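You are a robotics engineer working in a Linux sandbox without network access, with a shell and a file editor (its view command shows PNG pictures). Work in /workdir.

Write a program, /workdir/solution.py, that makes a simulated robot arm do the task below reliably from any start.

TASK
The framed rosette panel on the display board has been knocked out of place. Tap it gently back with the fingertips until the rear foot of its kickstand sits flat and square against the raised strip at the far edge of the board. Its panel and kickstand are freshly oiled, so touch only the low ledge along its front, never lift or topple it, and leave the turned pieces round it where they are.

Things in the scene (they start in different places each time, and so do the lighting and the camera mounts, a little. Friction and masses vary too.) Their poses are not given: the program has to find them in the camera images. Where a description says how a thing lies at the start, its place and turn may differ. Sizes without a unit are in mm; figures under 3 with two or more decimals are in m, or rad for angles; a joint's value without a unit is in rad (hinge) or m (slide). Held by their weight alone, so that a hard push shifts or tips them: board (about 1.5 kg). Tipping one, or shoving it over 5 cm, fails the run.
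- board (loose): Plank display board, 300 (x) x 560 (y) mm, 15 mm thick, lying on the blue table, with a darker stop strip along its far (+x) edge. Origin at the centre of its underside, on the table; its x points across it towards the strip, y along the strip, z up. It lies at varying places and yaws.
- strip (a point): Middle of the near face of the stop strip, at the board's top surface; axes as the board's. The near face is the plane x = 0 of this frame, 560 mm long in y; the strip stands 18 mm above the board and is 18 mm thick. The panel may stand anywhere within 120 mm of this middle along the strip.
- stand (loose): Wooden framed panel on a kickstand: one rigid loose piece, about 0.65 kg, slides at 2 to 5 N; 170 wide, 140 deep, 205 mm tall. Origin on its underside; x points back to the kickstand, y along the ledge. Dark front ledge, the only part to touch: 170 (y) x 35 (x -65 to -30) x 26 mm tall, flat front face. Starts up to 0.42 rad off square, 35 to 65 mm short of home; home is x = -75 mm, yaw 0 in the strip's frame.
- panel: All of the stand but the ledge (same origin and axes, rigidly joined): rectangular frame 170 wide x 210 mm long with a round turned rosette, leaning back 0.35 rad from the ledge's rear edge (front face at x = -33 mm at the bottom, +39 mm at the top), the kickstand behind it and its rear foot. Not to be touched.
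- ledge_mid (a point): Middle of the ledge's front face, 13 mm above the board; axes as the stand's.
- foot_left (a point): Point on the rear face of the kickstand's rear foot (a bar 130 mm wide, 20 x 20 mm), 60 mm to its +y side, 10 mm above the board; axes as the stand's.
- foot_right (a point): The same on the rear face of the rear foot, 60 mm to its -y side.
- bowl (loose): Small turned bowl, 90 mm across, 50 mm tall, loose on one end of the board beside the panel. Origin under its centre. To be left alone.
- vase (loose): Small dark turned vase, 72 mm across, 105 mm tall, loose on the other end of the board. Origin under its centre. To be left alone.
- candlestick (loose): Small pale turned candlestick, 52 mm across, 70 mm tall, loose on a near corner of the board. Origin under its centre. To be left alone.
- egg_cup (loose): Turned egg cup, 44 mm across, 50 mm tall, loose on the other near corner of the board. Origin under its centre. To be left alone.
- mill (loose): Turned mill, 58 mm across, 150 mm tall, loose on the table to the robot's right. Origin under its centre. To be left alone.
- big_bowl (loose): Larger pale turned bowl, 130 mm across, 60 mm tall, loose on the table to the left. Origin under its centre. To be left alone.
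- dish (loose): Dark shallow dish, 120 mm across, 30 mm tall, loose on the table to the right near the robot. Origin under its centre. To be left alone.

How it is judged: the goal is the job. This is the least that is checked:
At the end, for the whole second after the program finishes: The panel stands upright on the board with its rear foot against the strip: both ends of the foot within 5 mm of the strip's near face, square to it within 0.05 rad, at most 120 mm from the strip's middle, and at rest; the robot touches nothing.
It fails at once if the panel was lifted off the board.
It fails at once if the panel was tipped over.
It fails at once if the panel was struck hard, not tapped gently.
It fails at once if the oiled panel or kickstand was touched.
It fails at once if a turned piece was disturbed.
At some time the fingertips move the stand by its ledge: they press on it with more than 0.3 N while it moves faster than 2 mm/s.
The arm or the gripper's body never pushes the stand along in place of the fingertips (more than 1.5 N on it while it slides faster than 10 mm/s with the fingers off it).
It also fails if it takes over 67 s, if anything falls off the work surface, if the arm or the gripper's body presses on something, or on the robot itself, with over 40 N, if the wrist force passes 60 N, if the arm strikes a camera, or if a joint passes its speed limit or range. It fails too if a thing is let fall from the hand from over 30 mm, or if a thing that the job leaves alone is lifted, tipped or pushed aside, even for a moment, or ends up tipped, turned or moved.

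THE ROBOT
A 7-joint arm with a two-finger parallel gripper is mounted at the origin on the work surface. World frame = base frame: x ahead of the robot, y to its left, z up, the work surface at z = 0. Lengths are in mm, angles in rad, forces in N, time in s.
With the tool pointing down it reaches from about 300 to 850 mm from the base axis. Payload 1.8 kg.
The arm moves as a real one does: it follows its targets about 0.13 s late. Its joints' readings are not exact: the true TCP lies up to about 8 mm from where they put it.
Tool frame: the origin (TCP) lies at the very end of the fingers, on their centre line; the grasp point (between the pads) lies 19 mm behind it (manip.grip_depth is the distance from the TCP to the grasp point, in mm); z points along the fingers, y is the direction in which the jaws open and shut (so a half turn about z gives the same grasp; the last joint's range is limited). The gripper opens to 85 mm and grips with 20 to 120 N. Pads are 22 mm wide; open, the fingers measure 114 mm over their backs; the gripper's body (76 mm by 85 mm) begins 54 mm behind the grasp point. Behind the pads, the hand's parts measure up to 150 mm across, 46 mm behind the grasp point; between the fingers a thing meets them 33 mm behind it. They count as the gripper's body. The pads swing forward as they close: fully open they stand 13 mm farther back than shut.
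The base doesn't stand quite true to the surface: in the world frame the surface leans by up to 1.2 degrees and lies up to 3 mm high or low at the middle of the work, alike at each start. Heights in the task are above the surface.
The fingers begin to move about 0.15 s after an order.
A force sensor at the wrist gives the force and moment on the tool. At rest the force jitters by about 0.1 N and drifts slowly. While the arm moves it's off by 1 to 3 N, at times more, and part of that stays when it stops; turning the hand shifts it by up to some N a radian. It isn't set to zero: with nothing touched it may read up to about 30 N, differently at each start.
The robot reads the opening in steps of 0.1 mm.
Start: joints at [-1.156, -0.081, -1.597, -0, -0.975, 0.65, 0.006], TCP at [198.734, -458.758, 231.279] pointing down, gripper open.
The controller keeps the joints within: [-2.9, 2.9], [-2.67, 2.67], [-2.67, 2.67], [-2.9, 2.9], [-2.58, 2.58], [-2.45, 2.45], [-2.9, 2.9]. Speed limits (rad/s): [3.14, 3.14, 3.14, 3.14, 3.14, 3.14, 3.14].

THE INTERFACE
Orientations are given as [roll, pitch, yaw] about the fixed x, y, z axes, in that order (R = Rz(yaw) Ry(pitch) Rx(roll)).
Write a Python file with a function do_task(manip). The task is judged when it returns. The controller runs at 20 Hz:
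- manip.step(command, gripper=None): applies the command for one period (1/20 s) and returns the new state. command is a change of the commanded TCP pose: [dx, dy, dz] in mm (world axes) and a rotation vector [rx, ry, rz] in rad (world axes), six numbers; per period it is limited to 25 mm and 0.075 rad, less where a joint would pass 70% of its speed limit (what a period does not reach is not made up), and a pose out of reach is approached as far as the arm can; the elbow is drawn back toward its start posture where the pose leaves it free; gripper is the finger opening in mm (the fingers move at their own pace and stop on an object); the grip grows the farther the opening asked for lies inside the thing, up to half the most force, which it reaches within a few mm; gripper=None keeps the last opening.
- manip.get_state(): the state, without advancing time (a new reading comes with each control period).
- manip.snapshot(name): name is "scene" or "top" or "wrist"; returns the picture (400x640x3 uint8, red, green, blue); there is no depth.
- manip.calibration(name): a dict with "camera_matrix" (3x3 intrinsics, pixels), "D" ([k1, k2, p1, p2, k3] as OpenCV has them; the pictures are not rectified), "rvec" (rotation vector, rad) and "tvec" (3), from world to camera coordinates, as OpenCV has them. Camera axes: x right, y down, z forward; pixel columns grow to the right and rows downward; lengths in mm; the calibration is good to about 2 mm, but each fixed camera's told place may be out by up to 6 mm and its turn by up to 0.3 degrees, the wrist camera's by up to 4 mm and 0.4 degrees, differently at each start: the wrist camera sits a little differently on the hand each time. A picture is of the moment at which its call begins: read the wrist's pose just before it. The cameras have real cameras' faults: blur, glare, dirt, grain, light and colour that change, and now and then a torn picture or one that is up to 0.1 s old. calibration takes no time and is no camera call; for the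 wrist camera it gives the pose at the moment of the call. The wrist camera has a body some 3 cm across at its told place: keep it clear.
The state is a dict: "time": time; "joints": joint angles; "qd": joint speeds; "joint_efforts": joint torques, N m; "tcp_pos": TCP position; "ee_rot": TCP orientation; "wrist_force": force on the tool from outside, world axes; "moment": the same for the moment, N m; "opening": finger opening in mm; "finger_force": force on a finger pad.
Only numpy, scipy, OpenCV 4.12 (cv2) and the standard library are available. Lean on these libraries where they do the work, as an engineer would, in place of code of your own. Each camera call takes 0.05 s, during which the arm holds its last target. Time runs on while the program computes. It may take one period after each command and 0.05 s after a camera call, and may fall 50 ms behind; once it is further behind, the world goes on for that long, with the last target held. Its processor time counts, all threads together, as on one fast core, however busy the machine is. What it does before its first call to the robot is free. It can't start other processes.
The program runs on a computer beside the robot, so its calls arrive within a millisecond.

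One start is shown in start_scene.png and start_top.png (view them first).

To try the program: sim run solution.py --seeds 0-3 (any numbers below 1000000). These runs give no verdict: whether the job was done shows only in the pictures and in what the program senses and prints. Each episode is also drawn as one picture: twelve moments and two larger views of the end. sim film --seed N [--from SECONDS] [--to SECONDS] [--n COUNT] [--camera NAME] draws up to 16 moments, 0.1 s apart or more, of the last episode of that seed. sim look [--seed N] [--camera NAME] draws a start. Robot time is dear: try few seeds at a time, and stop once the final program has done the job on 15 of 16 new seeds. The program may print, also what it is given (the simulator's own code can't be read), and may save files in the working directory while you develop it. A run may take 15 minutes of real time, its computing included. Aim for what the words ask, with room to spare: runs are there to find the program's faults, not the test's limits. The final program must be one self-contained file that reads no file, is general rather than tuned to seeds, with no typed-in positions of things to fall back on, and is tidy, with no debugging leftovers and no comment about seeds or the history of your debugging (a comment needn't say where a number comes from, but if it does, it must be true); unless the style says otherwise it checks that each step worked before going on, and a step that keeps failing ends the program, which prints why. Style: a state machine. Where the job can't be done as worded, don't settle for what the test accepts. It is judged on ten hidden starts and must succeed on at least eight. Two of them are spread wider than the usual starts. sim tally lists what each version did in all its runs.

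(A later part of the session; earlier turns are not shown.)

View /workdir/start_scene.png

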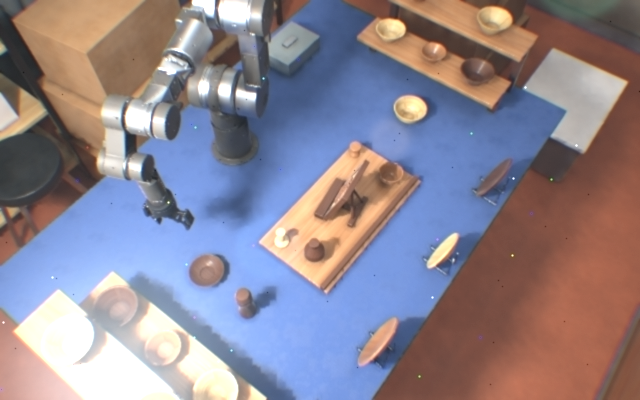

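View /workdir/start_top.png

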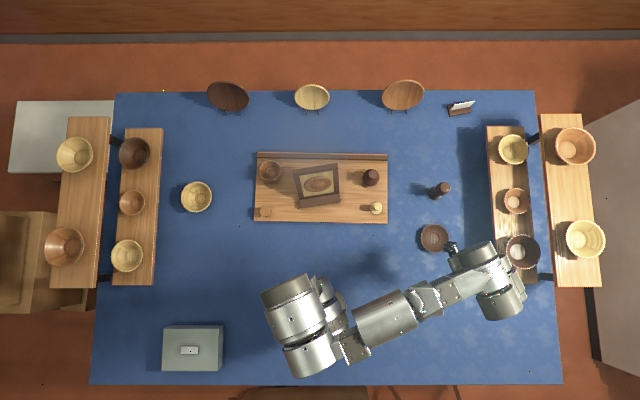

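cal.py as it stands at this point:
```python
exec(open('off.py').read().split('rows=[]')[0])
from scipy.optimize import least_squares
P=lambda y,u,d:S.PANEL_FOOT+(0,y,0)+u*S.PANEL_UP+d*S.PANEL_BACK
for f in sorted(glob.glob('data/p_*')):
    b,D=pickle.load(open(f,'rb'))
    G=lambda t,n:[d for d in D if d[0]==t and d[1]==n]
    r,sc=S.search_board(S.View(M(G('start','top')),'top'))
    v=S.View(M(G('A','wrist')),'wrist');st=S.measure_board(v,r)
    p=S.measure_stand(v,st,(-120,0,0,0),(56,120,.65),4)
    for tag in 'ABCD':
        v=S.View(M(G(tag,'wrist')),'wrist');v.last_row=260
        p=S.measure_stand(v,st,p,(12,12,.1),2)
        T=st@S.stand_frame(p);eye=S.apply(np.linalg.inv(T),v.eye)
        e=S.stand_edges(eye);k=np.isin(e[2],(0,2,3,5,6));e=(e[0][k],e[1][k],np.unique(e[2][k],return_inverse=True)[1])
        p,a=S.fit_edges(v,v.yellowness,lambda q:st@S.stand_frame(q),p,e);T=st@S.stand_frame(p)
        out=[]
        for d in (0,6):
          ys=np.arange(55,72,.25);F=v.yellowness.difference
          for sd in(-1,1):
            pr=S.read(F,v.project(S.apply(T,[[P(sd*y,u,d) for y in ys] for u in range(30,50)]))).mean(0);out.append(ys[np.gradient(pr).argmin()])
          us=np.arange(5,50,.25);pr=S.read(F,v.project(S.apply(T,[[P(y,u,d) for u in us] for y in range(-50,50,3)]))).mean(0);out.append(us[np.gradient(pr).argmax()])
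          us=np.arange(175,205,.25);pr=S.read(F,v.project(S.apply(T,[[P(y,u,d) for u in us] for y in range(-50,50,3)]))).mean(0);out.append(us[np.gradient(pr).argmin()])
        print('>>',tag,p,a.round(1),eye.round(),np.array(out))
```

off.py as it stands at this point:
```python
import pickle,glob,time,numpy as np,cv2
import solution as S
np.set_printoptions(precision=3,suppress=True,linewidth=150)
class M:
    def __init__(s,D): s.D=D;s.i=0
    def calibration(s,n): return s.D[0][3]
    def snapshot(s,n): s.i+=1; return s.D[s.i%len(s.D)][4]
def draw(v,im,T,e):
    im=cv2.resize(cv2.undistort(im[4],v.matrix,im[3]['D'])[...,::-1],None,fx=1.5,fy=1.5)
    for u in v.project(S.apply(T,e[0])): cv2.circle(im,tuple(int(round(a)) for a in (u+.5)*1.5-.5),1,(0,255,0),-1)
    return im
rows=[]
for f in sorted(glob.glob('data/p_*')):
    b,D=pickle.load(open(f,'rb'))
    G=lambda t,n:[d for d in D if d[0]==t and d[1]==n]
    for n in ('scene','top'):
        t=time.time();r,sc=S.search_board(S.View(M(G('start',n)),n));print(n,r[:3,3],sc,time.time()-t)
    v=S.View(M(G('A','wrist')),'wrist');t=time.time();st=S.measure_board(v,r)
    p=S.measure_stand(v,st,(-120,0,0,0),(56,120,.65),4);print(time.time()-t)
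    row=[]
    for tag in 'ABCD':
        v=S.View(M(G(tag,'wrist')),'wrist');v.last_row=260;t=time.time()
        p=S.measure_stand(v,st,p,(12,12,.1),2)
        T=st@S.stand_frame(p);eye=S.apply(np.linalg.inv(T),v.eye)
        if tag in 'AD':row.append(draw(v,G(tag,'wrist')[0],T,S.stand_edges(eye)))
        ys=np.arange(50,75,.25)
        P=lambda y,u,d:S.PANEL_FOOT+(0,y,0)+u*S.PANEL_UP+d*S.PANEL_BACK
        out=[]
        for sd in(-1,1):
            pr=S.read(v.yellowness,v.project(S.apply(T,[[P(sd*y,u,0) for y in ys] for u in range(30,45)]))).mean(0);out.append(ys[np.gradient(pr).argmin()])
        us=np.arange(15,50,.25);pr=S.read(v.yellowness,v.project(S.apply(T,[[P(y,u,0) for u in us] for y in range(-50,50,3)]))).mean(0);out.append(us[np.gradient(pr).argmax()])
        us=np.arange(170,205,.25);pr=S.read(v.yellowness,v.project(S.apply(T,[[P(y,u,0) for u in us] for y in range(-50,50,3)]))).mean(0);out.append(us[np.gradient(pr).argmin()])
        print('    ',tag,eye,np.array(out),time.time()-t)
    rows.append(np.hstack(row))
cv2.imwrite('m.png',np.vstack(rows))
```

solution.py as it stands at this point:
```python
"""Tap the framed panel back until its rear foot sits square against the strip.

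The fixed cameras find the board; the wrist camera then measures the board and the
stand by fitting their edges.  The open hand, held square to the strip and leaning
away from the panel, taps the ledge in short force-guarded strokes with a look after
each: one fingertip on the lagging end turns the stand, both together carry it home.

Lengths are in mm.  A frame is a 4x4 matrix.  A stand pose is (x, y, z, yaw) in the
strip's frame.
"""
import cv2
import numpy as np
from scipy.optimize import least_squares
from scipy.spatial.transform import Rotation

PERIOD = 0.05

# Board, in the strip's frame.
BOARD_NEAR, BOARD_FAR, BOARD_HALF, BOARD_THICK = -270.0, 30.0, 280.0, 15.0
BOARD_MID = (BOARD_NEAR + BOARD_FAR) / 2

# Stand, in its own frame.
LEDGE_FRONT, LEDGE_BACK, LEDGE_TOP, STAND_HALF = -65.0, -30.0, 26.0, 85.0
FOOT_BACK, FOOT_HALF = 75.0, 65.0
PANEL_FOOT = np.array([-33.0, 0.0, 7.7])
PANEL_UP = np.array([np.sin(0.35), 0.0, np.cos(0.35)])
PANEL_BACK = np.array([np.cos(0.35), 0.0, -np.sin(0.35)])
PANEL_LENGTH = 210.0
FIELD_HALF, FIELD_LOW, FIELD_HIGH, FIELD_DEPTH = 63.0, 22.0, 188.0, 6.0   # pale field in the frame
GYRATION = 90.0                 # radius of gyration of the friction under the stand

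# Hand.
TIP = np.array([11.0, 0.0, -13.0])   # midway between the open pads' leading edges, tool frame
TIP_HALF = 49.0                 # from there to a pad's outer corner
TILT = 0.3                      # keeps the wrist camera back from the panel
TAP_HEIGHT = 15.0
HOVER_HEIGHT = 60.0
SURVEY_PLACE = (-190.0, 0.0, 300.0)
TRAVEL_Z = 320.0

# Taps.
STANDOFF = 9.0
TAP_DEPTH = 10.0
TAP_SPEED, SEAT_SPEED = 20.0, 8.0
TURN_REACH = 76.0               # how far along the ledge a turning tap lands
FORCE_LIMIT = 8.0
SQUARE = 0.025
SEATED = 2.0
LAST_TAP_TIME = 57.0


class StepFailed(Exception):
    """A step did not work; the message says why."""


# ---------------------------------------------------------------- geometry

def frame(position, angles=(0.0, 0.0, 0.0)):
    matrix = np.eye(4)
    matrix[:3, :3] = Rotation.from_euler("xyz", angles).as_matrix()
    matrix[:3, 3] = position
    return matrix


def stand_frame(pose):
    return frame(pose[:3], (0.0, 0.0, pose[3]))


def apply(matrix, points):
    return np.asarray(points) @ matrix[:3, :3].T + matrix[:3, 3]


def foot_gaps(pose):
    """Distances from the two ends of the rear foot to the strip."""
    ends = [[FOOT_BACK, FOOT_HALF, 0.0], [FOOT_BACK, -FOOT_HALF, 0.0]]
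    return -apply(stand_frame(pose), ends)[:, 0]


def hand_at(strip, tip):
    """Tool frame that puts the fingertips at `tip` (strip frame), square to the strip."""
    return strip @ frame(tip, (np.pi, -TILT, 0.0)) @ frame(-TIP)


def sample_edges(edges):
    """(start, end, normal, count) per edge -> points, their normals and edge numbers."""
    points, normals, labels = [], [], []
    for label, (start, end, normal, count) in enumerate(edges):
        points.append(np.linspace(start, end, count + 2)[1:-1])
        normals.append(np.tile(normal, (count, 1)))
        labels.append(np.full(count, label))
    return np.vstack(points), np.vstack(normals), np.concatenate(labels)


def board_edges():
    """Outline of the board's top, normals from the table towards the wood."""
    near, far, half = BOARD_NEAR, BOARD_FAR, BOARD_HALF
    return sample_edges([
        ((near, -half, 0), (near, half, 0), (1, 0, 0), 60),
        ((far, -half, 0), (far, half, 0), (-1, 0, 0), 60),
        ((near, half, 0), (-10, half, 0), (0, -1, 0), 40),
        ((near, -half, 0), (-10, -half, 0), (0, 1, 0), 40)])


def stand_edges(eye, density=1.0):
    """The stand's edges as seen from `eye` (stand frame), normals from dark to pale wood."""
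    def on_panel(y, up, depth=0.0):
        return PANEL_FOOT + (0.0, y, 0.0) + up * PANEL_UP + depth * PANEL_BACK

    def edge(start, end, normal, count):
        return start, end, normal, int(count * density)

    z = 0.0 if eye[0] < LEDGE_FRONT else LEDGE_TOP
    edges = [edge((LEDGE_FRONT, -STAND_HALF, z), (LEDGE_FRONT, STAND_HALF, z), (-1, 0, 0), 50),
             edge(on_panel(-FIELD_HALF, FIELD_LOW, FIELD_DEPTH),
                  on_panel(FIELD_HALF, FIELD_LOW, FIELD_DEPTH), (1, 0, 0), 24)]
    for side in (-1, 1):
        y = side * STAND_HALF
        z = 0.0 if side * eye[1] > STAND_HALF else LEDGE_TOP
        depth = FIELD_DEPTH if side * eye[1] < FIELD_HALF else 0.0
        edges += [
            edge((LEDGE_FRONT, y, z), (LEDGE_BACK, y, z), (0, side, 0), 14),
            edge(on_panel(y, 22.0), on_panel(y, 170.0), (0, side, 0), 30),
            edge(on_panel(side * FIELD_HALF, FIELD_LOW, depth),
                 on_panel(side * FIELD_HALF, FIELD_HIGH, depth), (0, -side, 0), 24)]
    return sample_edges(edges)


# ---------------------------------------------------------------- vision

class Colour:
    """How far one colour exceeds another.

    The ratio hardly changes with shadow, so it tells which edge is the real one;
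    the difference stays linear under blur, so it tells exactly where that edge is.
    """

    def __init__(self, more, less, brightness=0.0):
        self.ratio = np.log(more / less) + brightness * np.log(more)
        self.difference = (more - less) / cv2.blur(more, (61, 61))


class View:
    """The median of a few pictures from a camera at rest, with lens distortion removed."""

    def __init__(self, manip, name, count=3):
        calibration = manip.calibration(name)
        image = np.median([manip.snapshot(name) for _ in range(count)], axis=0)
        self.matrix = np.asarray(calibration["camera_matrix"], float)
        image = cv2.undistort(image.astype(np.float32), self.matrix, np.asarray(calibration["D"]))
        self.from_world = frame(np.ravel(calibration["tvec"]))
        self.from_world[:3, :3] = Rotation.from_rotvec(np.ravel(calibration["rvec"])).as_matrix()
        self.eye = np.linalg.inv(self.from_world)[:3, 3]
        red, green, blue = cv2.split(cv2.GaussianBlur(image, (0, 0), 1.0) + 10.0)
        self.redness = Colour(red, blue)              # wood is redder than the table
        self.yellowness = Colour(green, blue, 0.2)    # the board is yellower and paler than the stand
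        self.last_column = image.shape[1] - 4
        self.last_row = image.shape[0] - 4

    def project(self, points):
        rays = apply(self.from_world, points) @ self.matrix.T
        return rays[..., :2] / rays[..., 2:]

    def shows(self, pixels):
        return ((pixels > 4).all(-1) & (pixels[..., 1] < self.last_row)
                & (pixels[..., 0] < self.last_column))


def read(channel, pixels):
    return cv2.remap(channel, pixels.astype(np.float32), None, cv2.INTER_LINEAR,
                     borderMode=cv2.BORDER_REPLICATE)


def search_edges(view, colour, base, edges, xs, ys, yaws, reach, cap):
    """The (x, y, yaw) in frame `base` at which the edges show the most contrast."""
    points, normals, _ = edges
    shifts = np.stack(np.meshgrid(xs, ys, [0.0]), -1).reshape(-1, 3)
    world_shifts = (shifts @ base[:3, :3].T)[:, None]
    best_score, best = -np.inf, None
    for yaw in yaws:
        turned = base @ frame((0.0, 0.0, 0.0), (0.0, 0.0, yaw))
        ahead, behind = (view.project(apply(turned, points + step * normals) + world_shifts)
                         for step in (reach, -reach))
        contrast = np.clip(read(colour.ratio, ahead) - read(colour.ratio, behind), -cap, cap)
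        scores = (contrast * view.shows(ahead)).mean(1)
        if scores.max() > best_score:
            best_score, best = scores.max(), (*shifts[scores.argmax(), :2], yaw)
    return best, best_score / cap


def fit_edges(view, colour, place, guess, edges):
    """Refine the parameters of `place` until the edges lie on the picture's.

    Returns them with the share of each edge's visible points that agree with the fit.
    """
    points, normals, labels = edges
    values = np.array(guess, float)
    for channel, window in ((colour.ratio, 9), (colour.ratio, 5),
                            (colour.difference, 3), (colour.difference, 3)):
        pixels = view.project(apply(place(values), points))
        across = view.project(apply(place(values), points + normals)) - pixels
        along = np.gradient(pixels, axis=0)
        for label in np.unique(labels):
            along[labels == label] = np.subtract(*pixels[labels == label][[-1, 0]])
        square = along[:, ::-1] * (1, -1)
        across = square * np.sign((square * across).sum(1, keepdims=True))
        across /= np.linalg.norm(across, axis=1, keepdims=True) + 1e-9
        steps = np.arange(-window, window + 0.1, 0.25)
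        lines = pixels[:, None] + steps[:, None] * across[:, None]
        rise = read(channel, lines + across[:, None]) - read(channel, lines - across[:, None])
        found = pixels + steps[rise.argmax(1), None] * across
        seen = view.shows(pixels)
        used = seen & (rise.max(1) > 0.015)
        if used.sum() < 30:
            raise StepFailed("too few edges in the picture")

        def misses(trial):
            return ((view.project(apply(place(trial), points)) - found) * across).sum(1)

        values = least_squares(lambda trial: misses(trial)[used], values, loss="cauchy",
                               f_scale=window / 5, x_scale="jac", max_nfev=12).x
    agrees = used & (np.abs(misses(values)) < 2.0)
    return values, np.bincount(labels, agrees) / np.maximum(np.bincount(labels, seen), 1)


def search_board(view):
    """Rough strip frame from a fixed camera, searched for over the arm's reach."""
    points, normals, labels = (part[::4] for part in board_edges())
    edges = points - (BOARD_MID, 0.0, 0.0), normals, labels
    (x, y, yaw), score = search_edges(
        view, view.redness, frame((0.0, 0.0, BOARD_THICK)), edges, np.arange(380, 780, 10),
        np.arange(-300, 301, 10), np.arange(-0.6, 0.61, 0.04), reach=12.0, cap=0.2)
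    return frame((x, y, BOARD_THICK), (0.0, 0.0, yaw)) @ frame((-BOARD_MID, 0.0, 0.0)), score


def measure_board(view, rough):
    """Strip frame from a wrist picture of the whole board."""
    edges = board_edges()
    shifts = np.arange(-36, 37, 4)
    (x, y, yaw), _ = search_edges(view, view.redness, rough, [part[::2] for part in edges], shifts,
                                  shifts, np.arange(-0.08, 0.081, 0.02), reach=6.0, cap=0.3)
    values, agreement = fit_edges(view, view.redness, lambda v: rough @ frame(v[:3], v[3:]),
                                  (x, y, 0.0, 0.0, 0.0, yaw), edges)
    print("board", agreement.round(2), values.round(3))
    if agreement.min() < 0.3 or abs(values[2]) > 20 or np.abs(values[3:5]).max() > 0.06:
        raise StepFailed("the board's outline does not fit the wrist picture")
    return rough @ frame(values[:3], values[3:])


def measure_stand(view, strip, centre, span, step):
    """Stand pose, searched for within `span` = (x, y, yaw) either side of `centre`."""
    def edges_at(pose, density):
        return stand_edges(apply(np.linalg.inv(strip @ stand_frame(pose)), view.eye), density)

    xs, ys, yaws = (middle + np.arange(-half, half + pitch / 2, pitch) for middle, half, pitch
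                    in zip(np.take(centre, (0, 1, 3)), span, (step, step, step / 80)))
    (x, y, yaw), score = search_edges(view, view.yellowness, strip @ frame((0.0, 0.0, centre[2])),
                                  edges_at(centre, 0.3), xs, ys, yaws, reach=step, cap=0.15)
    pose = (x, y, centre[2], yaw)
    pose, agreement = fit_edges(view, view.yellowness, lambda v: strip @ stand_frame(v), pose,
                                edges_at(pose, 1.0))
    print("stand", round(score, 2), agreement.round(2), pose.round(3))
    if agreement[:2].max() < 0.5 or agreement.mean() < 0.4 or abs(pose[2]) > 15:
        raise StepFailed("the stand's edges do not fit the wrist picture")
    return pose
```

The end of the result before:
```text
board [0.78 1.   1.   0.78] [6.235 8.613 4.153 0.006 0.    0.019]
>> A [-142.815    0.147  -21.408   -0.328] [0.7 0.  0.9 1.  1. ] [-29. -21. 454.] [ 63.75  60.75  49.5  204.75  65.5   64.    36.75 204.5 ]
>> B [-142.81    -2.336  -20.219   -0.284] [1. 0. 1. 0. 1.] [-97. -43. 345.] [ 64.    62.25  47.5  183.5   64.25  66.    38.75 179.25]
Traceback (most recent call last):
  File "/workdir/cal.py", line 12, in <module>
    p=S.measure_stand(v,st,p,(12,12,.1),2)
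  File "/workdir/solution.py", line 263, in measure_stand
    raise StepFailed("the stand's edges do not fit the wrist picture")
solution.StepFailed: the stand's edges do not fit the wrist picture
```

```bash
cd /workdir; sed -i "s/sorted(glob.glob('data\/p_\*'))/sorted(glob.glob('data\/p_*'))[::-1]/" cal.py; python3 cal.py 2>&1 | head -40
```

```text
board [0.82 1.   1.   0.85] [16.612 -9.676  0.679 -0.003  0.004 -0.007]
stand 0.96 [1.   0.75 0.71 1.   0.67 1.   1.   1.  ] [-131.343   -6.09    -0.905   -0.077]
stand 0.79 [1.   0.96 0.64 1.   0.5  1.   1.   1.  ] [-131.386   -6.108   -1.779   -0.079]
>> A [-131.136   -6.256   -2.601   -0.08 ] [1.  0.6 1.  1.  1. ] [-49.  -2. 447.] [ 62.5   63.    30.75 194.25  64.75  65.    17.   186.  ]
stand 0.82 [1.   1.   0.93 1.   0.58 1.   1.   0.39] [-130.933   -6.553   -1.14    -0.078]
>> B [-130.744   -6.537   -0.873   -0.078] [1. 1. 1. 1. 1.] [-124.   -6.  338.] [ 62.75  63.    27.75 197.    64.25  65.    20.   199.5 ]
stand 0.57 [1.  1.  1.  1.  0.  1.  1.  0.4] [-130.956   -5.692   -0.677   -0.078]
>> C [-130.859   -5.711   -0.433   -0.078] [1. 1. 1. 1. 1.] [-135.   -8.  236.] [ 62.75  62.    26.5  197.25  64.5   64.5   21.25 204.75]
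stand 0.5 [1. 1. 1. 1. 0. 1. 1. 0.] [-130.749   -4.975   -0.761   -0.077]
>> D [-130.662   -4.987   -0.592   -0.077] [1. 1. 1. 1. 1.] [-134.   -9.  192.] [ 62.5   60.75  25.5  180.25  64.5   60.75  21.25 196.5 ]
board [0.8  0.83 0.7  0.88] [-3.021  2.719 -0.267  0.003  0.005  0.039]
stand 0.65 [0.94 1.   0.07 0.37 1.   0.79 0.8  0.67] [-124.963   13.858   -3.903   -0.375]
stand 0.5 [0.94 1.   0.07 0.37 1.   0.5  0.8  0.5 ] [-125.104   13.811   -4.789   -0.372]
>> A [-124.166   14.151   -2.823   -0.38 ] [0.9 0.1 0.4 1.  0.8] [-33. -38. 451.] [ 63.25  60.75  33.   193.75  63.75  65.    18.5  185.25]
stand 0.58 [1.   1.   0.   1.   1.   1.   0.95 0.12] [-123.663   14.276    0.52    -0.375]
>> B [-123.474   14.139    0.669   -0.374] [1. 0. 1. 1. 1.] [-104.  -66.  338.] [ 62.75  61.25  28.25 199.5   62.75  65.25  19.75 204.75]
stand 0.46 [1.   0.04 0.   1.   1.   1.   1.   0.  ] [-123.842   15.066    0.891   -0.371]
>> C [-123.807   15.088    1.014   -0.371] [1. 0. 1. 1. 1.] [-113.  -71.  235.] [ 63.    61.    26.   176.5   62.75  65.75  19.75 199.5 ]
stand 0.39 [1.   1.   0.   0.67 1.   1.   0.   0.  ] [-124.218   15.775    0.761   -0.371]
>> D [-124.202   15.725    0.966   -0.37 ] [1.  0.  0.7 1.  0. ] [-112.  -71.  192.] [ 63.    55.    26.   181.75  62.75  55.    21.   185.5 ]
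board [0.78 1.   1.   0.78] [6.235 8.613 4.153 0.006 0.    0.019]
stand 0.87 [0.1  1.   0.   1.   0.17 1.   1.   0.79] [-139.22    -2.134  -10.937   -0.304]
stand 0.62 [0.1  0.96 0.   1.   0.12 1.   1.   0.88] [-139.362   -2.006  -11.162   -0.305]
>> A [-142.815    0.147  -21.408   -0.328] [0.7 0.  0.9 1.  1. ] [-29. -21. 454.] [ 63.75  60.75  49.5  204.75  65.5   64.    36.75 204.5 ]
stand 0.48 [0.66 0.   0.   0.97 0.38 0.93 0.04 0.95] [-142.195   -1.35    -9.72    -0.307]
>> B [-142.81    -2.336  -20.219   -0.284] [1. 0. 1. 0. 1.] [-97. -43. 345.] [ 64.    62.25  47.5  183.5   64.25  66.    38.75 179.25]
stand 0.33 [0.6  0.92 0.29 1.   0.25 0.   0.   0.  ] [-146.846    4.508   23.852   -0.278]
Traceback (most recent call last):
  File "/workdir/cal.py", line 12, in <module>
    p=S.measure_stand(v,st,p,(12,12,.1),2)
  File "/workdir/solution.py", line 263, in measure_stand
    raise StepFailed("the stand's edges do not fit the wrist picture")
solution.StepFailed: the stand's edges do not fit the wrist picture
```

```bash
cd /workdir; python3 - <<'E'
s=open('solution.py').read()
head=s[:s.index("def sample_edges")]
head=head.replace("63.0, 22.0, 188.0, 6.0 ","63.0, 22.0, 188.0, 4.0 ").replace("PANEL_LENGTH = 210.0\n","")
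head=head.replace("import cv2\n","from collections import namedtuple\n\nimport cv2\n")
head=head.replace("# Hand.\n",'''# What changes across an edge, as weights on (redness, yellowness, brightness).
WOOD_ON_BLUE = (1.0, 0.0, 0.0)
LEDGE_ON_BOARD = (0.0, 1.5, 0.0)     # colour alone: the ledge's shadow runs alongside it
FRAME_ON_PALE = (0.0, 1.0, 0.25)

# Hand.
''')
open('solution.py','w').write(head+'''# ---------------------------------------------------------------- edge models

Edges = namedtuple("Edges", "points tangents normals cues labels")


def sample_edges(edges, density):
    """Points along edges given as (start, end, normal, cue, count); the cue rises along the normal."""
    rows = [(point, np.subtract(end, start) / 100, normal, cue, label)
            for label, (start, end, normal, cue, count) in enumerate(edges)
            for point in np.linspace(start, end, int(count * density) + 2)[1:-1]]
    return Edges(*map(np.array, zip(*rows)))


def board_edges(density=1.0):
    """Outline of the board's top about its middle, less the strip's ends."""
    x, y = BOARD_HALF_X, BOARD_HALF_Y
    edges = []
    for side in (-1, 1):
        edges += [((side * x, -y, 0), (side * x, y, 0), (-side, 0, 0), WOOD_ON_BLUE, 60),
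                  ((-x, side * y, 0), (STRIP_X - 10, side * y, 0), (0, -side, 0), WOOD_ON_BLUE, 40)]
    return sample_edges(edges, density)


def stand_edges(eye, density=1.0):
    """The ledge's outline and the frame's outer and inner edges, seen from `eye` (stand frame)."""
    def on_panel(y, up, depth=0.0):
        return PANEL_FOOT + (0.0, y, 0.0) + up * PANEL_UP + depth * PANEL_BACK

    z = 0.0 if eye[0] < LEDGE_FRONT else LEDGE_TOP
    edges = [((LEDGE_FRONT, -STAND_HALF, z), (LEDGE_FRONT, STAND_HALF, z),
              (-1, 0, 0), LEDGE_ON_BOARD, 40),
             (on_panel(-FIELD_HALF, FIELD_LOW, FIELD_DEPTH),
              on_panel(FIELD_HALF, FIELD_LOW, FIELD_DEPTH), (1, 0, 0), FRAME_ON_PALE, 40),
             (on_panel(-FIELD_HALF, FIELD_HIGH), on_panel(FIELD_HALF, FIELD_HIGH),
              (-1, 0, 0), FRAME_ON_PALE, 24)]
    for side in (-1, 1):
        outer, inner = side * STAND_HALF, side * FIELD_HALF
        z = 0.0 if side * eye[1] > STAND_HALF else LEDGE_TOP
        depth = FIELD_DEPTH if side * eye[1] < FIELD_HALF else 0.0
        edges += [((LEDGE_FRONT, outer, z), (LEDGE_BACK, outer, z),
                   (0, side, 0), LEDGE_ON_BOARD, 14),
                  (on_panel(outer, FIELD_LOW), on_panel(outer, FIELD_HIGH),
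                   (0, side, 0), FRAME_ON_PALE, 36),
                  (on_panel(inner, FIELD_LOW, depth), on_panel(inner, FIELD_HIGH, depth),
                   (0, -side, 0), FRAME_ON_PALE, 36)]
    return sample_edges(edges, density)


# ---------------------------------------------------------------- vision

class View:
    """The median of a few pictures from a camera at rest, with lens distortion removed."""

    def __init__(self, manip, name, count=3):
        calibration = manip.calibration(name)
        image = np.median([manip.snapshot(name) for _ in range(count)], axis=0)
        self.matrix = np.asarray(calibration["camera_matrix"], float)
        image = cv2.undistort(image.astype(np.float32), self.matrix, np.asarray(calibration["D"]))
        self.from_world = frame(np.ravel(calibration["tvec"]))
        self.from_world[:3, :3] = Rotation.from_rotvec(np.ravel(calibration["rvec"])).as_matrix()
        self.eye = np.linalg.inv(self.from_world)[:3, 3]
        red, green, blue = cv2.split(cv2.GaussianBlur(image, (0, 0), 1.0) + 10.0)
        self.planes = cv2.merge([(red - blue) / cv2.blur(green, (61, 61)),
                                 np.log(green / blue), np.log(green)])
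        self.limits = np.array([image.shape[1] - 5.0, image.shape[0] - 5.0])

    def ignore_below(self, point):
        """Leave out the rows from just above this world point downwards."""
        self.limits[1] = self.project(point)[1] - 10.0

    def project(self, points):
        rays = apply(self.from_world, points) @ self.matrix.T
        return rays[..., :2] / rays[..., 2:]

    def shows(self, pixels):
        return ((pixels > 4.0) & (pixels < self.limits)).all(-1)

    def rise(self, behind, ahead, cues):
        """How much each cue grows between two sets of pixels, shaped (trials, points, 2)."""
        first, second = (cv2.remap(self.planes, pixels.astype(np.float32), None, cv2.INTER_LINEAR,
                                   borderMode=cv2.BORDER_REPLICATE) for pixels in (behind, ahead))
        return np.einsum("tpc,pc->tp", second - first, cues)


def search_edges(view, base, edges, centre, span, step, contrast):
    """The (x, y, yaw) in frame `base`, within `span` of `centre`, that best shows the edges.

    Returns it with a score that is 1 when all of them rise by well over `contrast`.
    """
    pitches = step, step, step / np.abs(edges.points[:, 1]).max()
    xs, ys, yaws = (middle + pitch * np.arange(-round(half / pitch), round(half / pitch) + 1)
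                    for middle, half, pitch in zip(centre, span, pitches))
    shifts = np.stack(np.meshgrid(xs, ys, [0.0]), -1).reshape(-1, 3)
    world_shifts = (shifts @ base[:3, :3].T)[:, None]
    best_score, best = -np.inf, None
    for yaw in yaws:
        turned = base @ frame((0.0, 0.0, 0.0), (0.0, 0.0, yaw))
        behind, ahead = (view.project(apply(turned, edges.points + reach * edges.normals) + world_shifts)
                         for reach in (-step, step))
        scores = (np.tanh(view.rise(behind, ahead, edges.cues) / contrast) * view.shows(ahead)).mean(1)
        if scores.max() > best_score:
            best_score, best = scores.max(), (*shifts[scores.argmax(), :2], yaw)
    return best, best_score


def fit_edges(view, place, edges, guess, stiffness=0.0):
    """Refine the parameters of the frame `place(values)` until the edges lie on the picture's.

    `stiffness` holds each parameter towards its guess.  Also returns which of the edge
    points are in view, and which of those agree with the fit.
    """
    values = np.array(guess, float)
    for window in (10.0, 6.0, 4.0, 3.0):
        pixels, onward, outward = (view.project(apply(place(values), edges.points + shift))
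                                   for shift in (0.0, edges.tangents, edges.normals))
        across = (onward - pixels)[:, ::-1] * (1, -1)
        across *= np.sign((across * (outward - pixels)).sum(1, keepdims=True))
        across /= np.linalg.norm(across, axis=1, keepdims=True) + 1e-9
        steps = np.arange(-window, window + 0.1, 0.25)
        lines = pixels + steps[:, None, None] * across
        rise = view.rise(lines - across, lines + across, edges.cues)
        peaks = (rise >= np.roll(rise, 1, 0)) & (rise >= np.roll(rise, -1, 0)) & (rise > 0.015)
        peaks[[0, -1]] = False
        merit = peaks * np.sqrt(np.abs(rise)) * np.exp(-(steps[:, None] / window) ** 2)
        found = pixels + steps[merit.argmax(0), None] * across
        seen = view.shows(pixels)
        used = seen & peaks.any(0)
        if used.sum() < 30:
            raise StepFailed("too few edges in the picture")

        def misses(trial):
            return ((view.project(apply(place(trial), edges.points)) - found) * across).sum(1)

        def residuals(trial):
            # The hold is spread over many small terms so that the robust loss keeps it.
            return np.concatenate([misses(trial)[used], np.tile(stiffness * (trial - guess) / 8, 64)])

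        values = least_squares(residuals, values, loss="cauchy", f_scale=window / 5,
                               x_scale="jac", max_nfev=12).x
    return values, seen, used & (np.abs(misses(values)) < 1.5)


def search_board(view):
    """Rough frame of the board's top, searched for over the arm's reach, and its score."""
    level = frame((0.0, 0.0, BOARD_THICK))
    (x, y, yaw), score = search_edges(view, level, board_edges(0.25), (580.0, 0.0, 0.0),
                                      (200.0, 300.0, 0.6), step=10.0, contrast=0.3)
    return level @ frame((x, y, 0.0), (0.0, 0.0, yaw)), score


def measure_strip(view, rough_board):
    """The strip's frame, from a wrist picture of the whole board."""
    def place(values):
        return rough_board @ frame(values[:3], values[3:])

    (x, y, yaw), _ = search_edges(view, rough_board, board_edges(0.4), (0.0, 0.0, 0.0),
                                  (40.0, 40.0, 0.09), step=5.0, contrast=0.4)
    edges = board_edges()
    values, seen, agrees = fit_edges(view, place, edges, (x, y, 0.0, 0.0, 0.0, yaw))
    print("board", (np.bincount(edges.labels, agrees) / np.bincount(edges.labels)).round(2), values.round(3))
    if (np.bincount(edges.labels, agrees).min() < 12 or abs(values[2]) > 20
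            or np.abs(values[3:5]).max() > 0.06):
        raise StepFailed("the board's outline does not fit the wrist picture")
    return place(values) @ frame((STRIP_X, 0.0, 0.0))


def measure_stand(view, strip, guess, span, step, height_hold):
    """The stand's pose, searched for within `span` = (x, y, yaw) either side of `guess`."""
    def place(pose):
        return strip @ stand_frame(pose)

    def edges_at(pose, density):
        return stand_edges(apply(np.linalg.inv(place(pose)), view.eye), density)

    level = strip @ frame((0.0, 0.0, guess[2]))
    pose = np.array(guess, float)
    for reach, pitch, density in ((span, step, 0.25), ((step, step, step / 60), step / 2, 0.5)):
        pose[[0, 1, 3]], _ = search_edges(view, level, edges_at(pose, density), pose[[0, 1, 3]],
                                          reach, pitch, contrast=0.15)
    edges = edges_at(pose, 1.0)
    pose, seen, agrees = fit_edges(view, place, edges, pose, np.array([0.0, 0.0, height_hold, 0.0]))
    share = np.bincount(edges.labels, agrees) / np.maximum(np.bincount(edges.labels, seen), 1)
    print("stand", round(agrees.sum() / seen.sum(), 2), share.round(1), pose.round(3))
    if share[:2].max() < 0.6 or agrees.sum() < 0.5 * seen.sum() or abs(pose[2]) > 15:
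        raise StepFailed("the stand's edges do not fit the wrist picture")
    return pose
''')
s=open('solution.py').read()
a=s.index("# Board, in the strip");b=s.index("# Stand, in its")
s=s[:a]+'''# Board, about the middle of its top.
BOARD_HALF_X, BOARD_HALF_Y, BOARD_THICK = 150.0, 280.0, 15.0
STRIP_X = 120.0                 # the strip's near face, measured in wrist pictures

'''+s[b:]
open('solution.py','w').write(s)
s=open('off.py').read().split('rows=[]')[0]
open('off.py','w').write(s+'''rows=[]
for f in sorted(glob.glob('data/p_*')):
    b,D=pickle.load(open(f,'rb'))
    G=lambda t,n:[d for d in D if d[0]==t and d[1]==n]
    for n in ('scene','top'):
        t=time.time();r,sc=S.search_board(S.View(M(G('start',n)),n));print(n,r[:3,3],sc,time.time()-t)
    v=S.View(M(G('A','wrist')),'wrist');t=time.time();st=S.measure_strip(v,r)
    p=S.measure_stand(v,st,(-120,0,0,0),(56,120,.65),4,5);print(time.time()-t)
    row=[]
    for tag in 'ABCD':
        v=S.View(M(G(tag,'wrist')),'wrist');v.limits[1]=260;t=time.time()
        p=S.measure_stand(v,st,p,(12,12,.1),2,0)
        T=st@S.stand_frame(p);eye=S.apply(np.linalg.inv(T),v.eye)
        if tag in 'AD':row.append(draw(v,G(tag,'wrist')[0],T,S.stand_edges(eye)))
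    print(time.time()-t)
    rows.append(np.hstack(row))
cv2.imwrite('m.png',np.vstack(rows))
''')
E
python3 off.py
```

View /workdir/m.png

```text
scene [550.   0.  15.] 0.9594855502620139 0.4492461681365967
top [550.  10.  15.] 0.9907616553561303 0.4609999656677246
board [0.78 0.78 0.97 1.  ] [ 6.242 -4.074  3.935  0.008  0.002 -0.016]
stand 0.58 [0.8 0.8 0.  1.  0.  1.  0.8 1.  0.1] [-138.333   -4.46    -0.065   -0.304]
0.47664570808410645
stand 0.54 [1.  0.2 1.  0.  0.  1.  0.6 0.  1. ] [-136.898   -4.71     9.337   -0.28 ]
stand 0.68 [0.6 1.  0.  0.9 1.  0.  0.9 1.  0.2] [-136.19    -3.799   -4.37    -0.285]
stand 0.7 [0.6 1.  0.  0.6 1.  0.  0.9 1.  0. ] [-136.262   -3.504   -0.946   -0.282]
stand 0.71 [0.4 1.  0.  0.9 0.  1.  0.9 0.  0. ] [-137.104   -3.946    0.83    -0.285]
0.04534339904785156
scene [550. -30.  15.] 0.9742000064033333 0.5209035873413086
top [560. -40.  15.] 0.9935902075952582 0.5354633331298828
board [0.78 0.82 0.83 0.7 ] [-3.069 -1.76   0.211  0.002  0.005 -0.018]
stand 0.74 [1.  1.  0.  0.2 0.5 1.  1.  0.5 1. ] [-124.494   13.564    0.022   -0.377]
0.4704856872558594
stand 0.7 [1.  0.8 1.  0.4 0.3 1.  0.9 0.  1. ] [-123.495   12.823    7.027   -0.368]
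stand 0.8 [1.  1.  0.  0.  1.  1.  0.6 1.  0. ] [-123.097   13.883   -1.004   -0.373]
stand 0.8 [0.8 1.  0.  0.1 1.  0.9 1.  0.  0.2] [-124.427   15.404    2.183   -0.372]
stand 0.89 [1.  1.  0.  0.1 1.  1.  1.  0.  0. ] [-123.849   15.633    1.509   -0.372]
0.03547930717468262
scene [580. -20.  15.] 0.9885200496829897 0.5002977848052979
top [570. -10.  15.] 0.9748546019094634 0.4461679458618164
board [0.82 0.85 1.   1.  ] [ 6.921 -7.199  1.038 -0.002  0.005  0.01 ]
stand 0.62 [1.  0.8 0.  0.8 1.  0.  1.  0.1 1. ] [-131.247   -5.597   -0.074   -0.071]
0.41701793670654297
stand 0.54 [1.  0.  1.  0.  0.1 1.  1.  0.4 0.6] [-130.589   -7.273    7.847   -0.071]
stand 0.72 [1.  1.  0.  0.9 1.  0.  0.8 1.  0. ] [-130.437   -6.597   -3.057   -0.079]
stand 0.82 [0.8 1.  0.  1.  1.  0.  1.  1.  0. ] [-130.265   -5.698   -0.635   -0.079]
stand 0.96 [1. 1. 0. 1. 1. 0. 1. 1. 0.] [-130.278   -4.849   -0.472   -0.078]
0.03583574295043945
```

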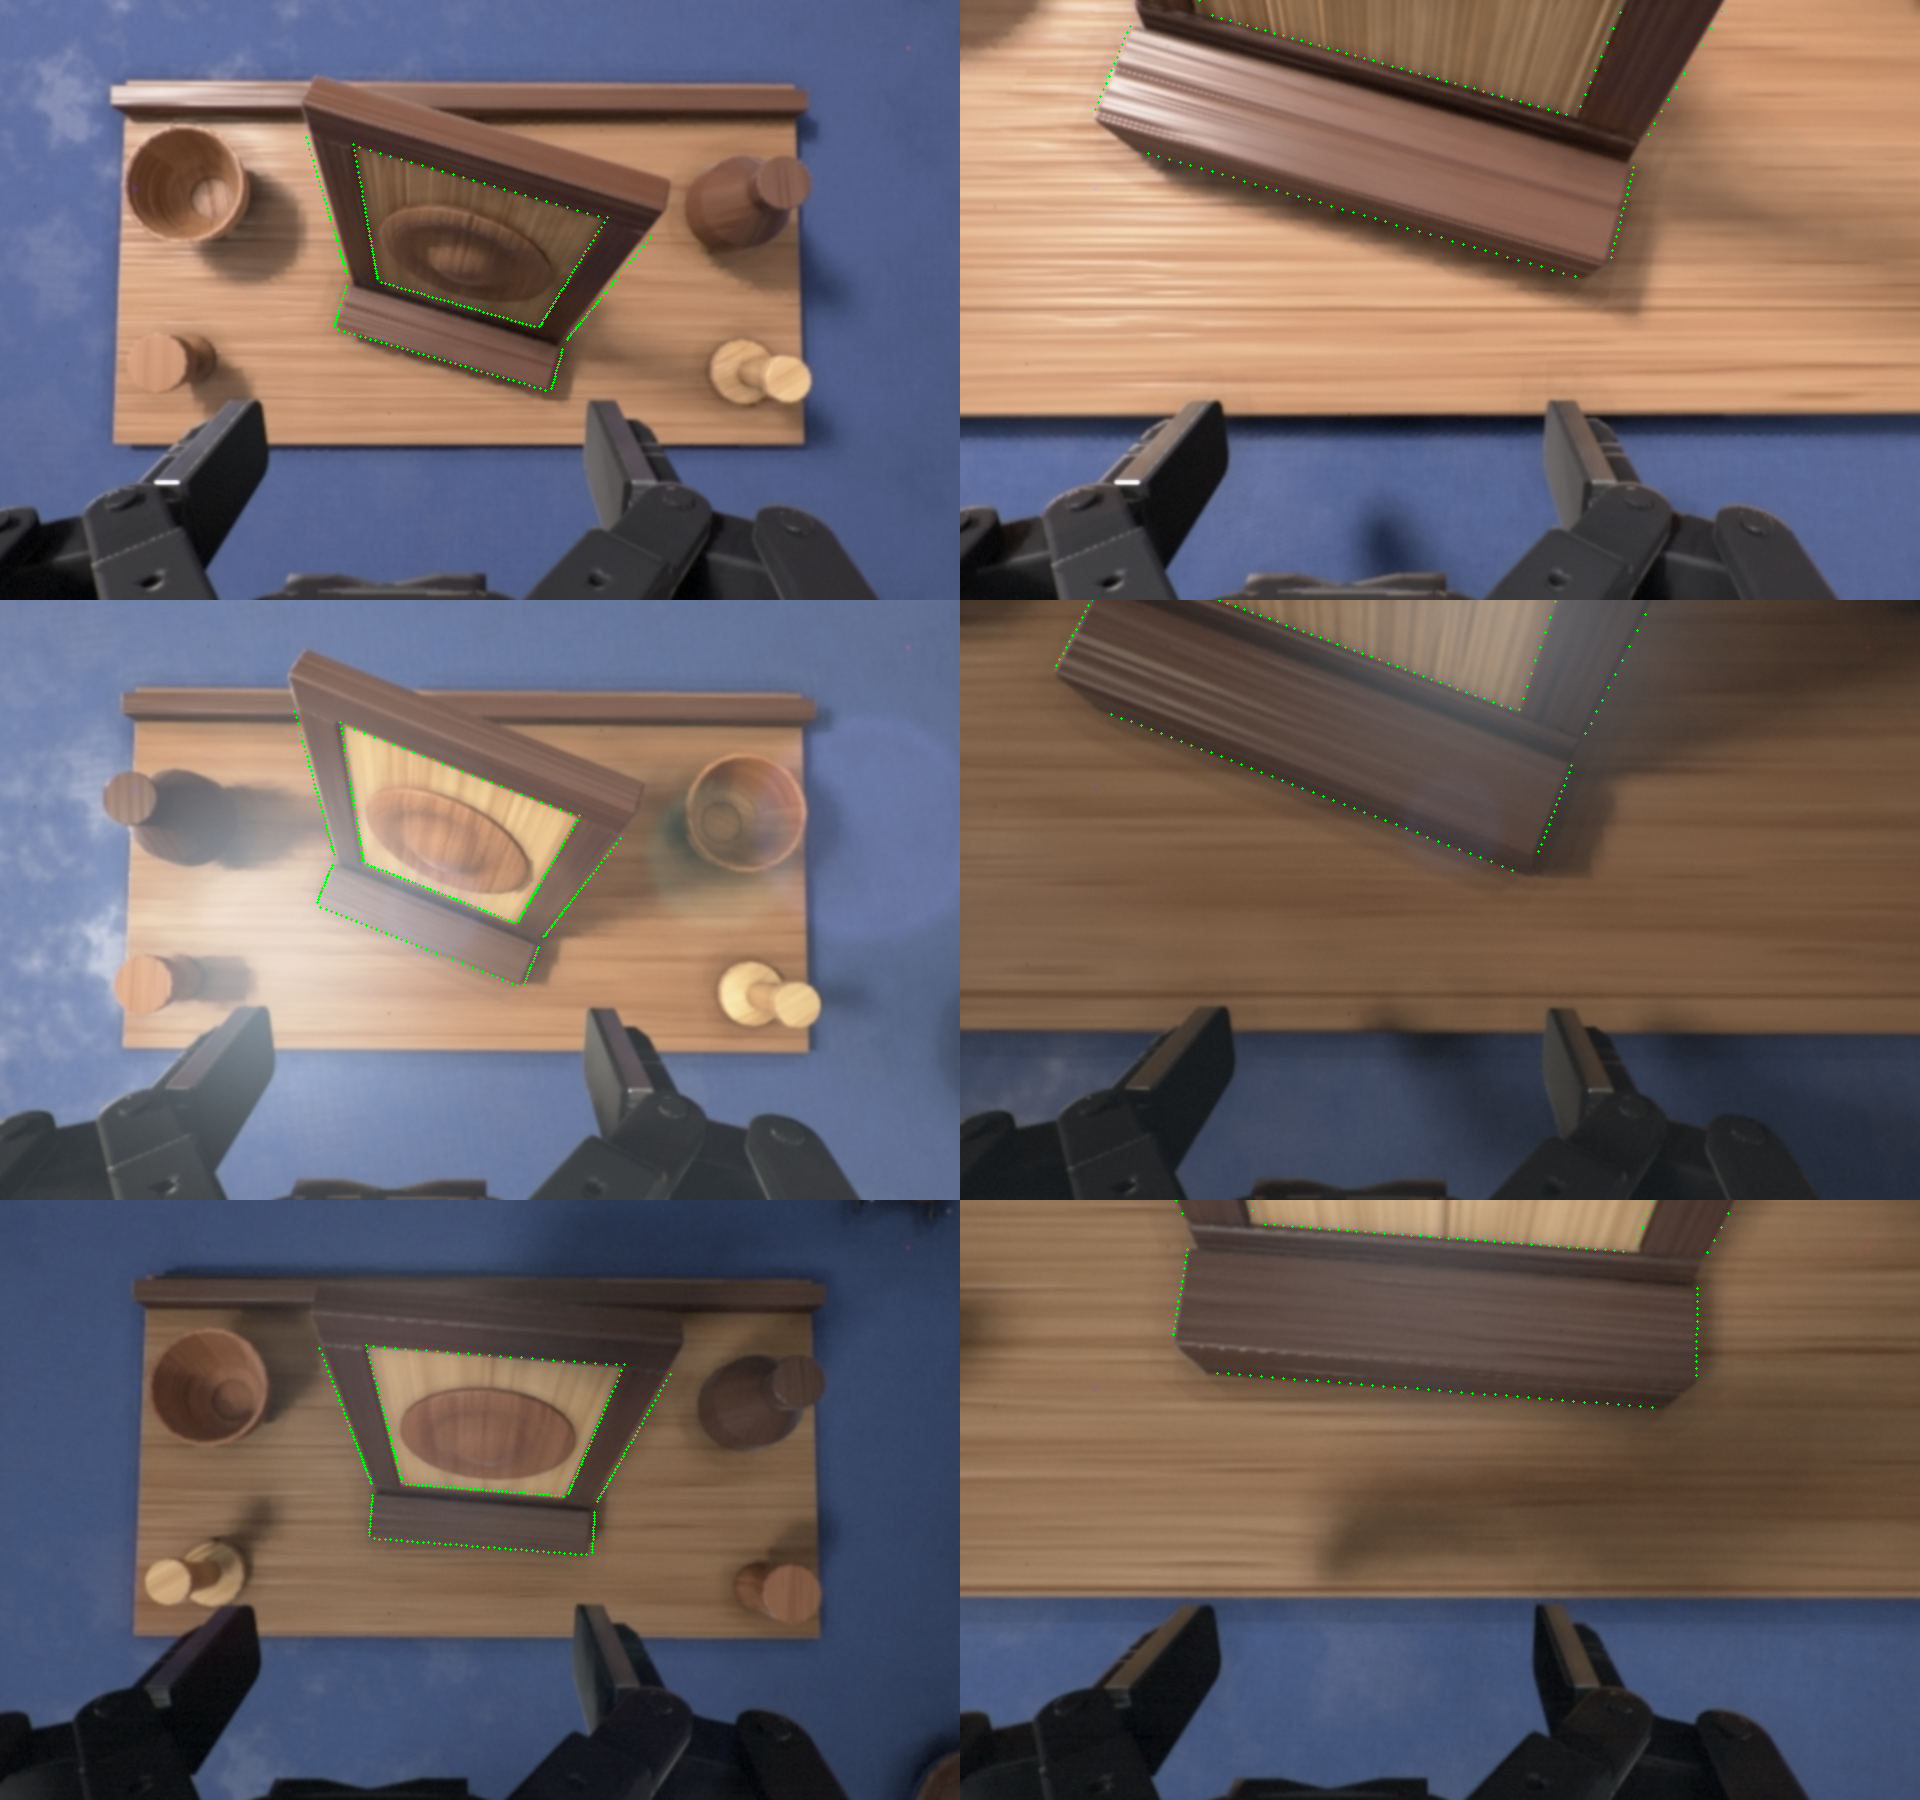

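```bash
cd /workdir; python3 - <<'E'
s=open('solution.py').read()
a=s.index("        red, green, blue = cv2.split(cv2.Gauss");b=s.index("        self.limits = np")
s=s[:a]+'''        red, green, blue = cv2.split(image + 15.0)
        planes = [(red - blue) / cv2.blur(green, (61, 61)), np.log(green / blue), np.log(green)]
        self.planes = cv2.GaussianBlur(cv2.merge(planes), (0, 0), 1.0)
'''+s[b:]
open('solution.py','w').write(s)
E
cat > cal.py <<'E'
exec(open('off.py').read().split('rows=[]')[0])
import io,contextlib
for f in sorted(glob.glob('data/p_*')):
    b,D=pickle.load(open(f,'rb'))
    G=lambda t,n:[d for d in D if d[0]==t and d[1]==n]
    r,sc=S.search_board(S.View(M(G('start','top')),'top'))
    v=S.View(M(G('A','wrist')),'wrist');st=S.measure_strip(v,r)
    p=S.measure_stand(v,st,(-120,0,0,0),(56,120,.65),4,5)
    for tag in 'ABCD':
        v=S.View(M(G(tag,'wrist')),'wrist');v.limits[1]=260
        with contextlib.redirect_stdout(io.StringIO()): p=S.measure_stand(v,st,p,(12,12,.1),2,5 if tag=='A' else 0)
        T=st@S.stand_frame(p);eye=S.apply(np.linalg.inv(T),v.eye);e=S.stand_edges(eye)
        o=np.arange(-5,5,.1)[:,None,None]
        R=v.rise(v.project(S.apply(T,e.points+(o-.5)*e.normals)),v.project(S.apply(T,e.points+(o+.5)*e.normals)),e.cues)
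        ok=v.shows(v.project(S.apply(T,e.points)))
        print(tag,p,np.array([o.ravel()[R[:,(e.labels==l)&ok].mean(1).argmax()] if ((e.labels==l)&ok).sum()>3 else np.nan for l in range(9)]).round(1))
E
python3 cal.py
```

```text
board [0.78 0.75 0.97 1.  ] [ 6.258 -4.056  3.948  0.008  0.002 -0.016]
stand 0.63 [0.8 0.8 0.  1.  0.  1.  0.8 1.  0.3] [-138.156   -4.29    -0.074   -0.303]
A [-138.085   -4.302   -0.137   -0.302] [-0.8 -0.7 -3.6 -0.4 -3.5 -0.2 -0.2 -0.5 -2.1]
B [-136.315   -3.959   -3.413   -0.284] [-2.8 -0.2  nan  0.3 -0.2 -1.6  0.8 -0.2 -2.3]
C [-136.314   -3.689   -0.676   -0.282] [-5.  -0.   nan  0.8 -0.1 -1.5  0.3 -0.3 -2.7]
D [-137.031   -3.992    0.787   -0.286] [-5.  -0.   nan -0.  -1.2 -0.3 -0.1  nan  nan]
board [0.78 0.8  0.83 0.7 ] [-3.077 -1.76   0.189  0.002  0.004 -0.018]
stand 0.75 [1.  1.  0.  0.2 0.6 1.  1.  0.5 1. ] [-124.177   13.541    0.041   -0.373]
A [-124.144   13.609    0.082   -0.374] [ 0.2 -0.1 -3.   4.2 -0.7 -0.6  0.6 -1.7 -0.7]
B [-123.573   14.157    1.802   -0.37 ] [-0.8 -0.3  nan  2.1 -0.1 -0.2  0.3 -1.8 -1.1]
C [-124.247   15.268    2.143   -0.372] [-1.2 -0.1  nan  4.9 -0.2 -0.5  0.2  nan -1.3]
D [-123.84    15.663    1.542   -0.372] [-0.  -0.   nan  4.3 -0.  -0.3 -0.   nan  nan]
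board [0.82 0.85 1.   1.  ] [ 6.921 -7.216  1.041 -0.002  0.005  0.01 ]
stand 0.68 [1.  1.  0.  1.  1.  0.1 1.  0.2 1. ] [-131.281   -5.628   -0.083   -0.075]
A [-131.333   -5.612   -0.158   -0.075] [-0.3 -0.9 -3.4 -0.5 -0.2 -2.1 -0.1 -2.1 -0.2]
B [-130.505   -6.513   -2.078   -0.079] [-0.2 -0.   nan -0.  -0.3 -1.7  1.  -0.1 -2. ]
C [-130.283   -5.623   -0.219   -0.077] [-0.2 -0.   nan -0.  -0.1 -1.6  0.1 -0.2 -1.2]
D [-130.228   -4.818   -0.384   -0.077] [-0.3 -0.1  nan  0.1 -0.   nan  0.2  nan  nan]
```

```bash
cd /workdir; cat > cal.py <<'E'
exec(open('off.py').read().split('rows=[]')[0])
import io,contextlib
from scipy.optimize import least_squares
V=[]
for f in sorted(glob.glob('data/p_*')):
    b,D=pickle.load(open(f,'rb'))
    G=lambda t,n:[d for d in D if d[0]==t and d[1]==n]
    r,sc=S.search_board(S.View(M(G('start','top')),'top'))
    v=S.View(M(G('A','wrist')),'wrist');st=S.measure_strip(v,r)
    p=S.measure_stand(v,st,(-120,0,0,0),(56,120,.65),4,5)
    for tag in 'ABCD':
        v=S.View(M(G(tag,'wrist')),'wrist');v.limits[1]=260
        with contextlib.redirect_stdout(io.StringIO()): p=S.measure_stand(v,st,p,(12,12,.1),2,5 if tag=='A' else 0)
        V.append([tag,v,st,p.copy(),S.apply(np.linalg.inv(st@S.stand_frame(p)),v.eye)])
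def setg(g): S.PANEL_FOOT=np.array([g[0],0,7.7]);S.FIELD_HALF,S.FIELD_LOW,S.FIELD_HIGH,S.FIELD_DEPTH=g[1:5]
x=np.r_[-33,63,22,188,4,np.concatenate([v[3] for v in V])]
for it in range(4):
    setg(x);F=[]
    for i,(tag,v,st,_,eye) in enumerate(V):
        e=S.stand_edges(eye);T=st@S.stand_frame(x[5+4*i:9+4*i]);u=v.project(S.apply(T,e.points))
        a=(v.project(S.apply(T,e.points+e.tangents))-u)[:,::-1]*(1,-1);a*=np.sign((a*(v.project(S.apply(T,e.points+e.normals))-u)).sum(1,keepdims=True));a/=np.linalg.norm(a,axis=1,keepdims=True)
        o=np.arange(-5,5,.2);L=u+o[:,None,None]*a;R=v.rise(L-a,L+a,e.cues);F.append((u+o[R.argmax(0),None]*a,a,v.shows(u)))
    def res(x):
        setg(x);r=[]
        for i,(tag,v,st,_,eye) in enumerate(V):
            p=x[5+4*i:9+4*i];f,a,k=F[i]
            r.append(((v.project(S.apply(st@S.stand_frame(p),S.stand_edges(eye).points))-f)*a).sum(1)[k])
            if tag=='A': r.append(np.full(20,p[2]*.3))
        return np.concatenate(r)
    o=least_squares(res,x,loss='cauchy',f_scale=.7,x_scale='jac',max_nfev=8);x=o.x;print(x[:5],np.median(abs(o.fun)))
print(x[5:].reshape(-1,4))
E
python3 cal.py
```

```text
board [0.78 0.75 0.97 1.  ] [ 6.258 -4.056  3.948  0.008  0.002 -0.016]
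stand 0.63 [0.8 0.8 0.  1.  0.  1.  0.8 1.  0.3] [-138.156   -4.29    -0.074   -0.303]
board [0.78 0.8  0.83 0.7 ] [-3.077 -1.76   0.189  0.002  0.004 -0.018]
stand 0.75 [1.  1.  0.  0.2 0.6 1.  1.  0.5 1. ] [-124.177   13.541    0.041   -0.373]
board [0.82 0.85 1.   1.  ] [ 6.921 -7.216  1.041 -0.002  0.005  0.01 ]
stand 0.68 [1.  1.  0.  1.  1.  0.1 1.  0.2 1. ] [-131.281   -5.628   -0.083   -0.075]
[-33.  63.  22. 188.   4.] 0.5999999999999901
[-33.  63.  22. 188.   4.] 0.5999999999999901
[-33.  63.  22. 188.   4.] 0.5999999999999901
[-33.  63.  22. 188.   4.] 0.5999999999999901
[[-138.085   -4.302   -0.137   -0.302]
 [-136.315   -3.959   -3.413   -0.284]
 [-136.314   -3.689   -0.676   -0.282]
 [-137.031   -3.992    0.787   -0.286]
 [-124.144   13.609    0.082   -0.374]
 [-123.573   14.157    1.802   -0.37 ]
 [-124.247   15.268    2.143   -0.372]
 [-123.84    15.663    1.542   -0.372]
 [-131.333   -5.612   -0.158   -0.075]
 [-130.505   -6.513   -2.078   -0.079]
 [-130.283   -5.623   -0.219   -0.077]
 [-130.228   -4.818   -0.384   -0.077]]
```

```bash
cd /workdir; sed -i "s/x_scale='jac',max_nfev=8/x_scale=np.r_[np.ones(5),np.tile([1,1,1,.01],12)],max_nfev=25/" cal.py
python3 - <<'E'
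s=open('solution.py').read()
s=s.replace('''x_scale="jac", max_nfev=12).x''','''x_scale=scale, max_nfev=15).x''')
s=s.replace('''    values = np.array(guess, float)
    for window''','''    values = np.array(guess, float)
    scale = np.where(np.arange(len(values)) < 3, 1.0, 0.005)     # lengths first, then angles
    for window''')
open('solution.py','w').write(s)
E
python3 cal.py
```

```text
board [0.78 0.75 0.97 1.  ] [ 6.258 -4.056  3.948  0.008  0.002 -0.016]
stand 0.63 [0.8 0.8 0.  1.  0.  1.  0.8 1.  0.3] [-138.08    -4.359   -0.071   -0.301]
board [0.78 0.8  0.83 0.7 ] [-3.077 -1.76   0.189  0.002  0.004 -0.018]
stand 0.75 [1.  1.  0.  0.2 0.6 1.  1.  0.5 1. ] [-124.188   13.605    0.043   -0.373]
board [0.82 0.85 1.   1.  ] [ 6.933 -7.22   1.016 -0.002  0.005  0.01 ]
stand 0.7 [1.  1.  0.  1.  1.  0.1 1.  0.3 1. ] [-131.348   -5.607   -0.093   -0.075]
[-31.312  63.464  22.748 189.615   0.368] 0.34087524574591543
[-31.182  63.466  22.558 189.607   0.362] 0.3590557453650153
[-31.188  63.484  22.612 189.654   0.371] 0.3759761334088109
[-31.228  63.46   22.662 189.661   0.336] 0.3669377061488349
[[-136.958   -4.031   -0.935   -0.286]
 [-136.493   -4.029   -0.407   -0.281]
 [-136.709   -3.818    1.059   -0.275]
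 [-136.336   -3.848    0.387   -0.285]
 [-123.61    13.361   -0.681   -0.375]
 [-122.971   13.919    2.041   -0.37 ]
 [-123.61    15.049    2.139   -0.371]
 [-123.803   15.475    1.886   -0.37 ]
 [-130.893   -6.274   -0.196   -0.08 ]
 [-130.933   -6.446    1.241   -0.08 ]
 [-130.522   -5.822    0.676   -0.079]
 [-130.259   -4.877   -0.223   -0.078]]
```

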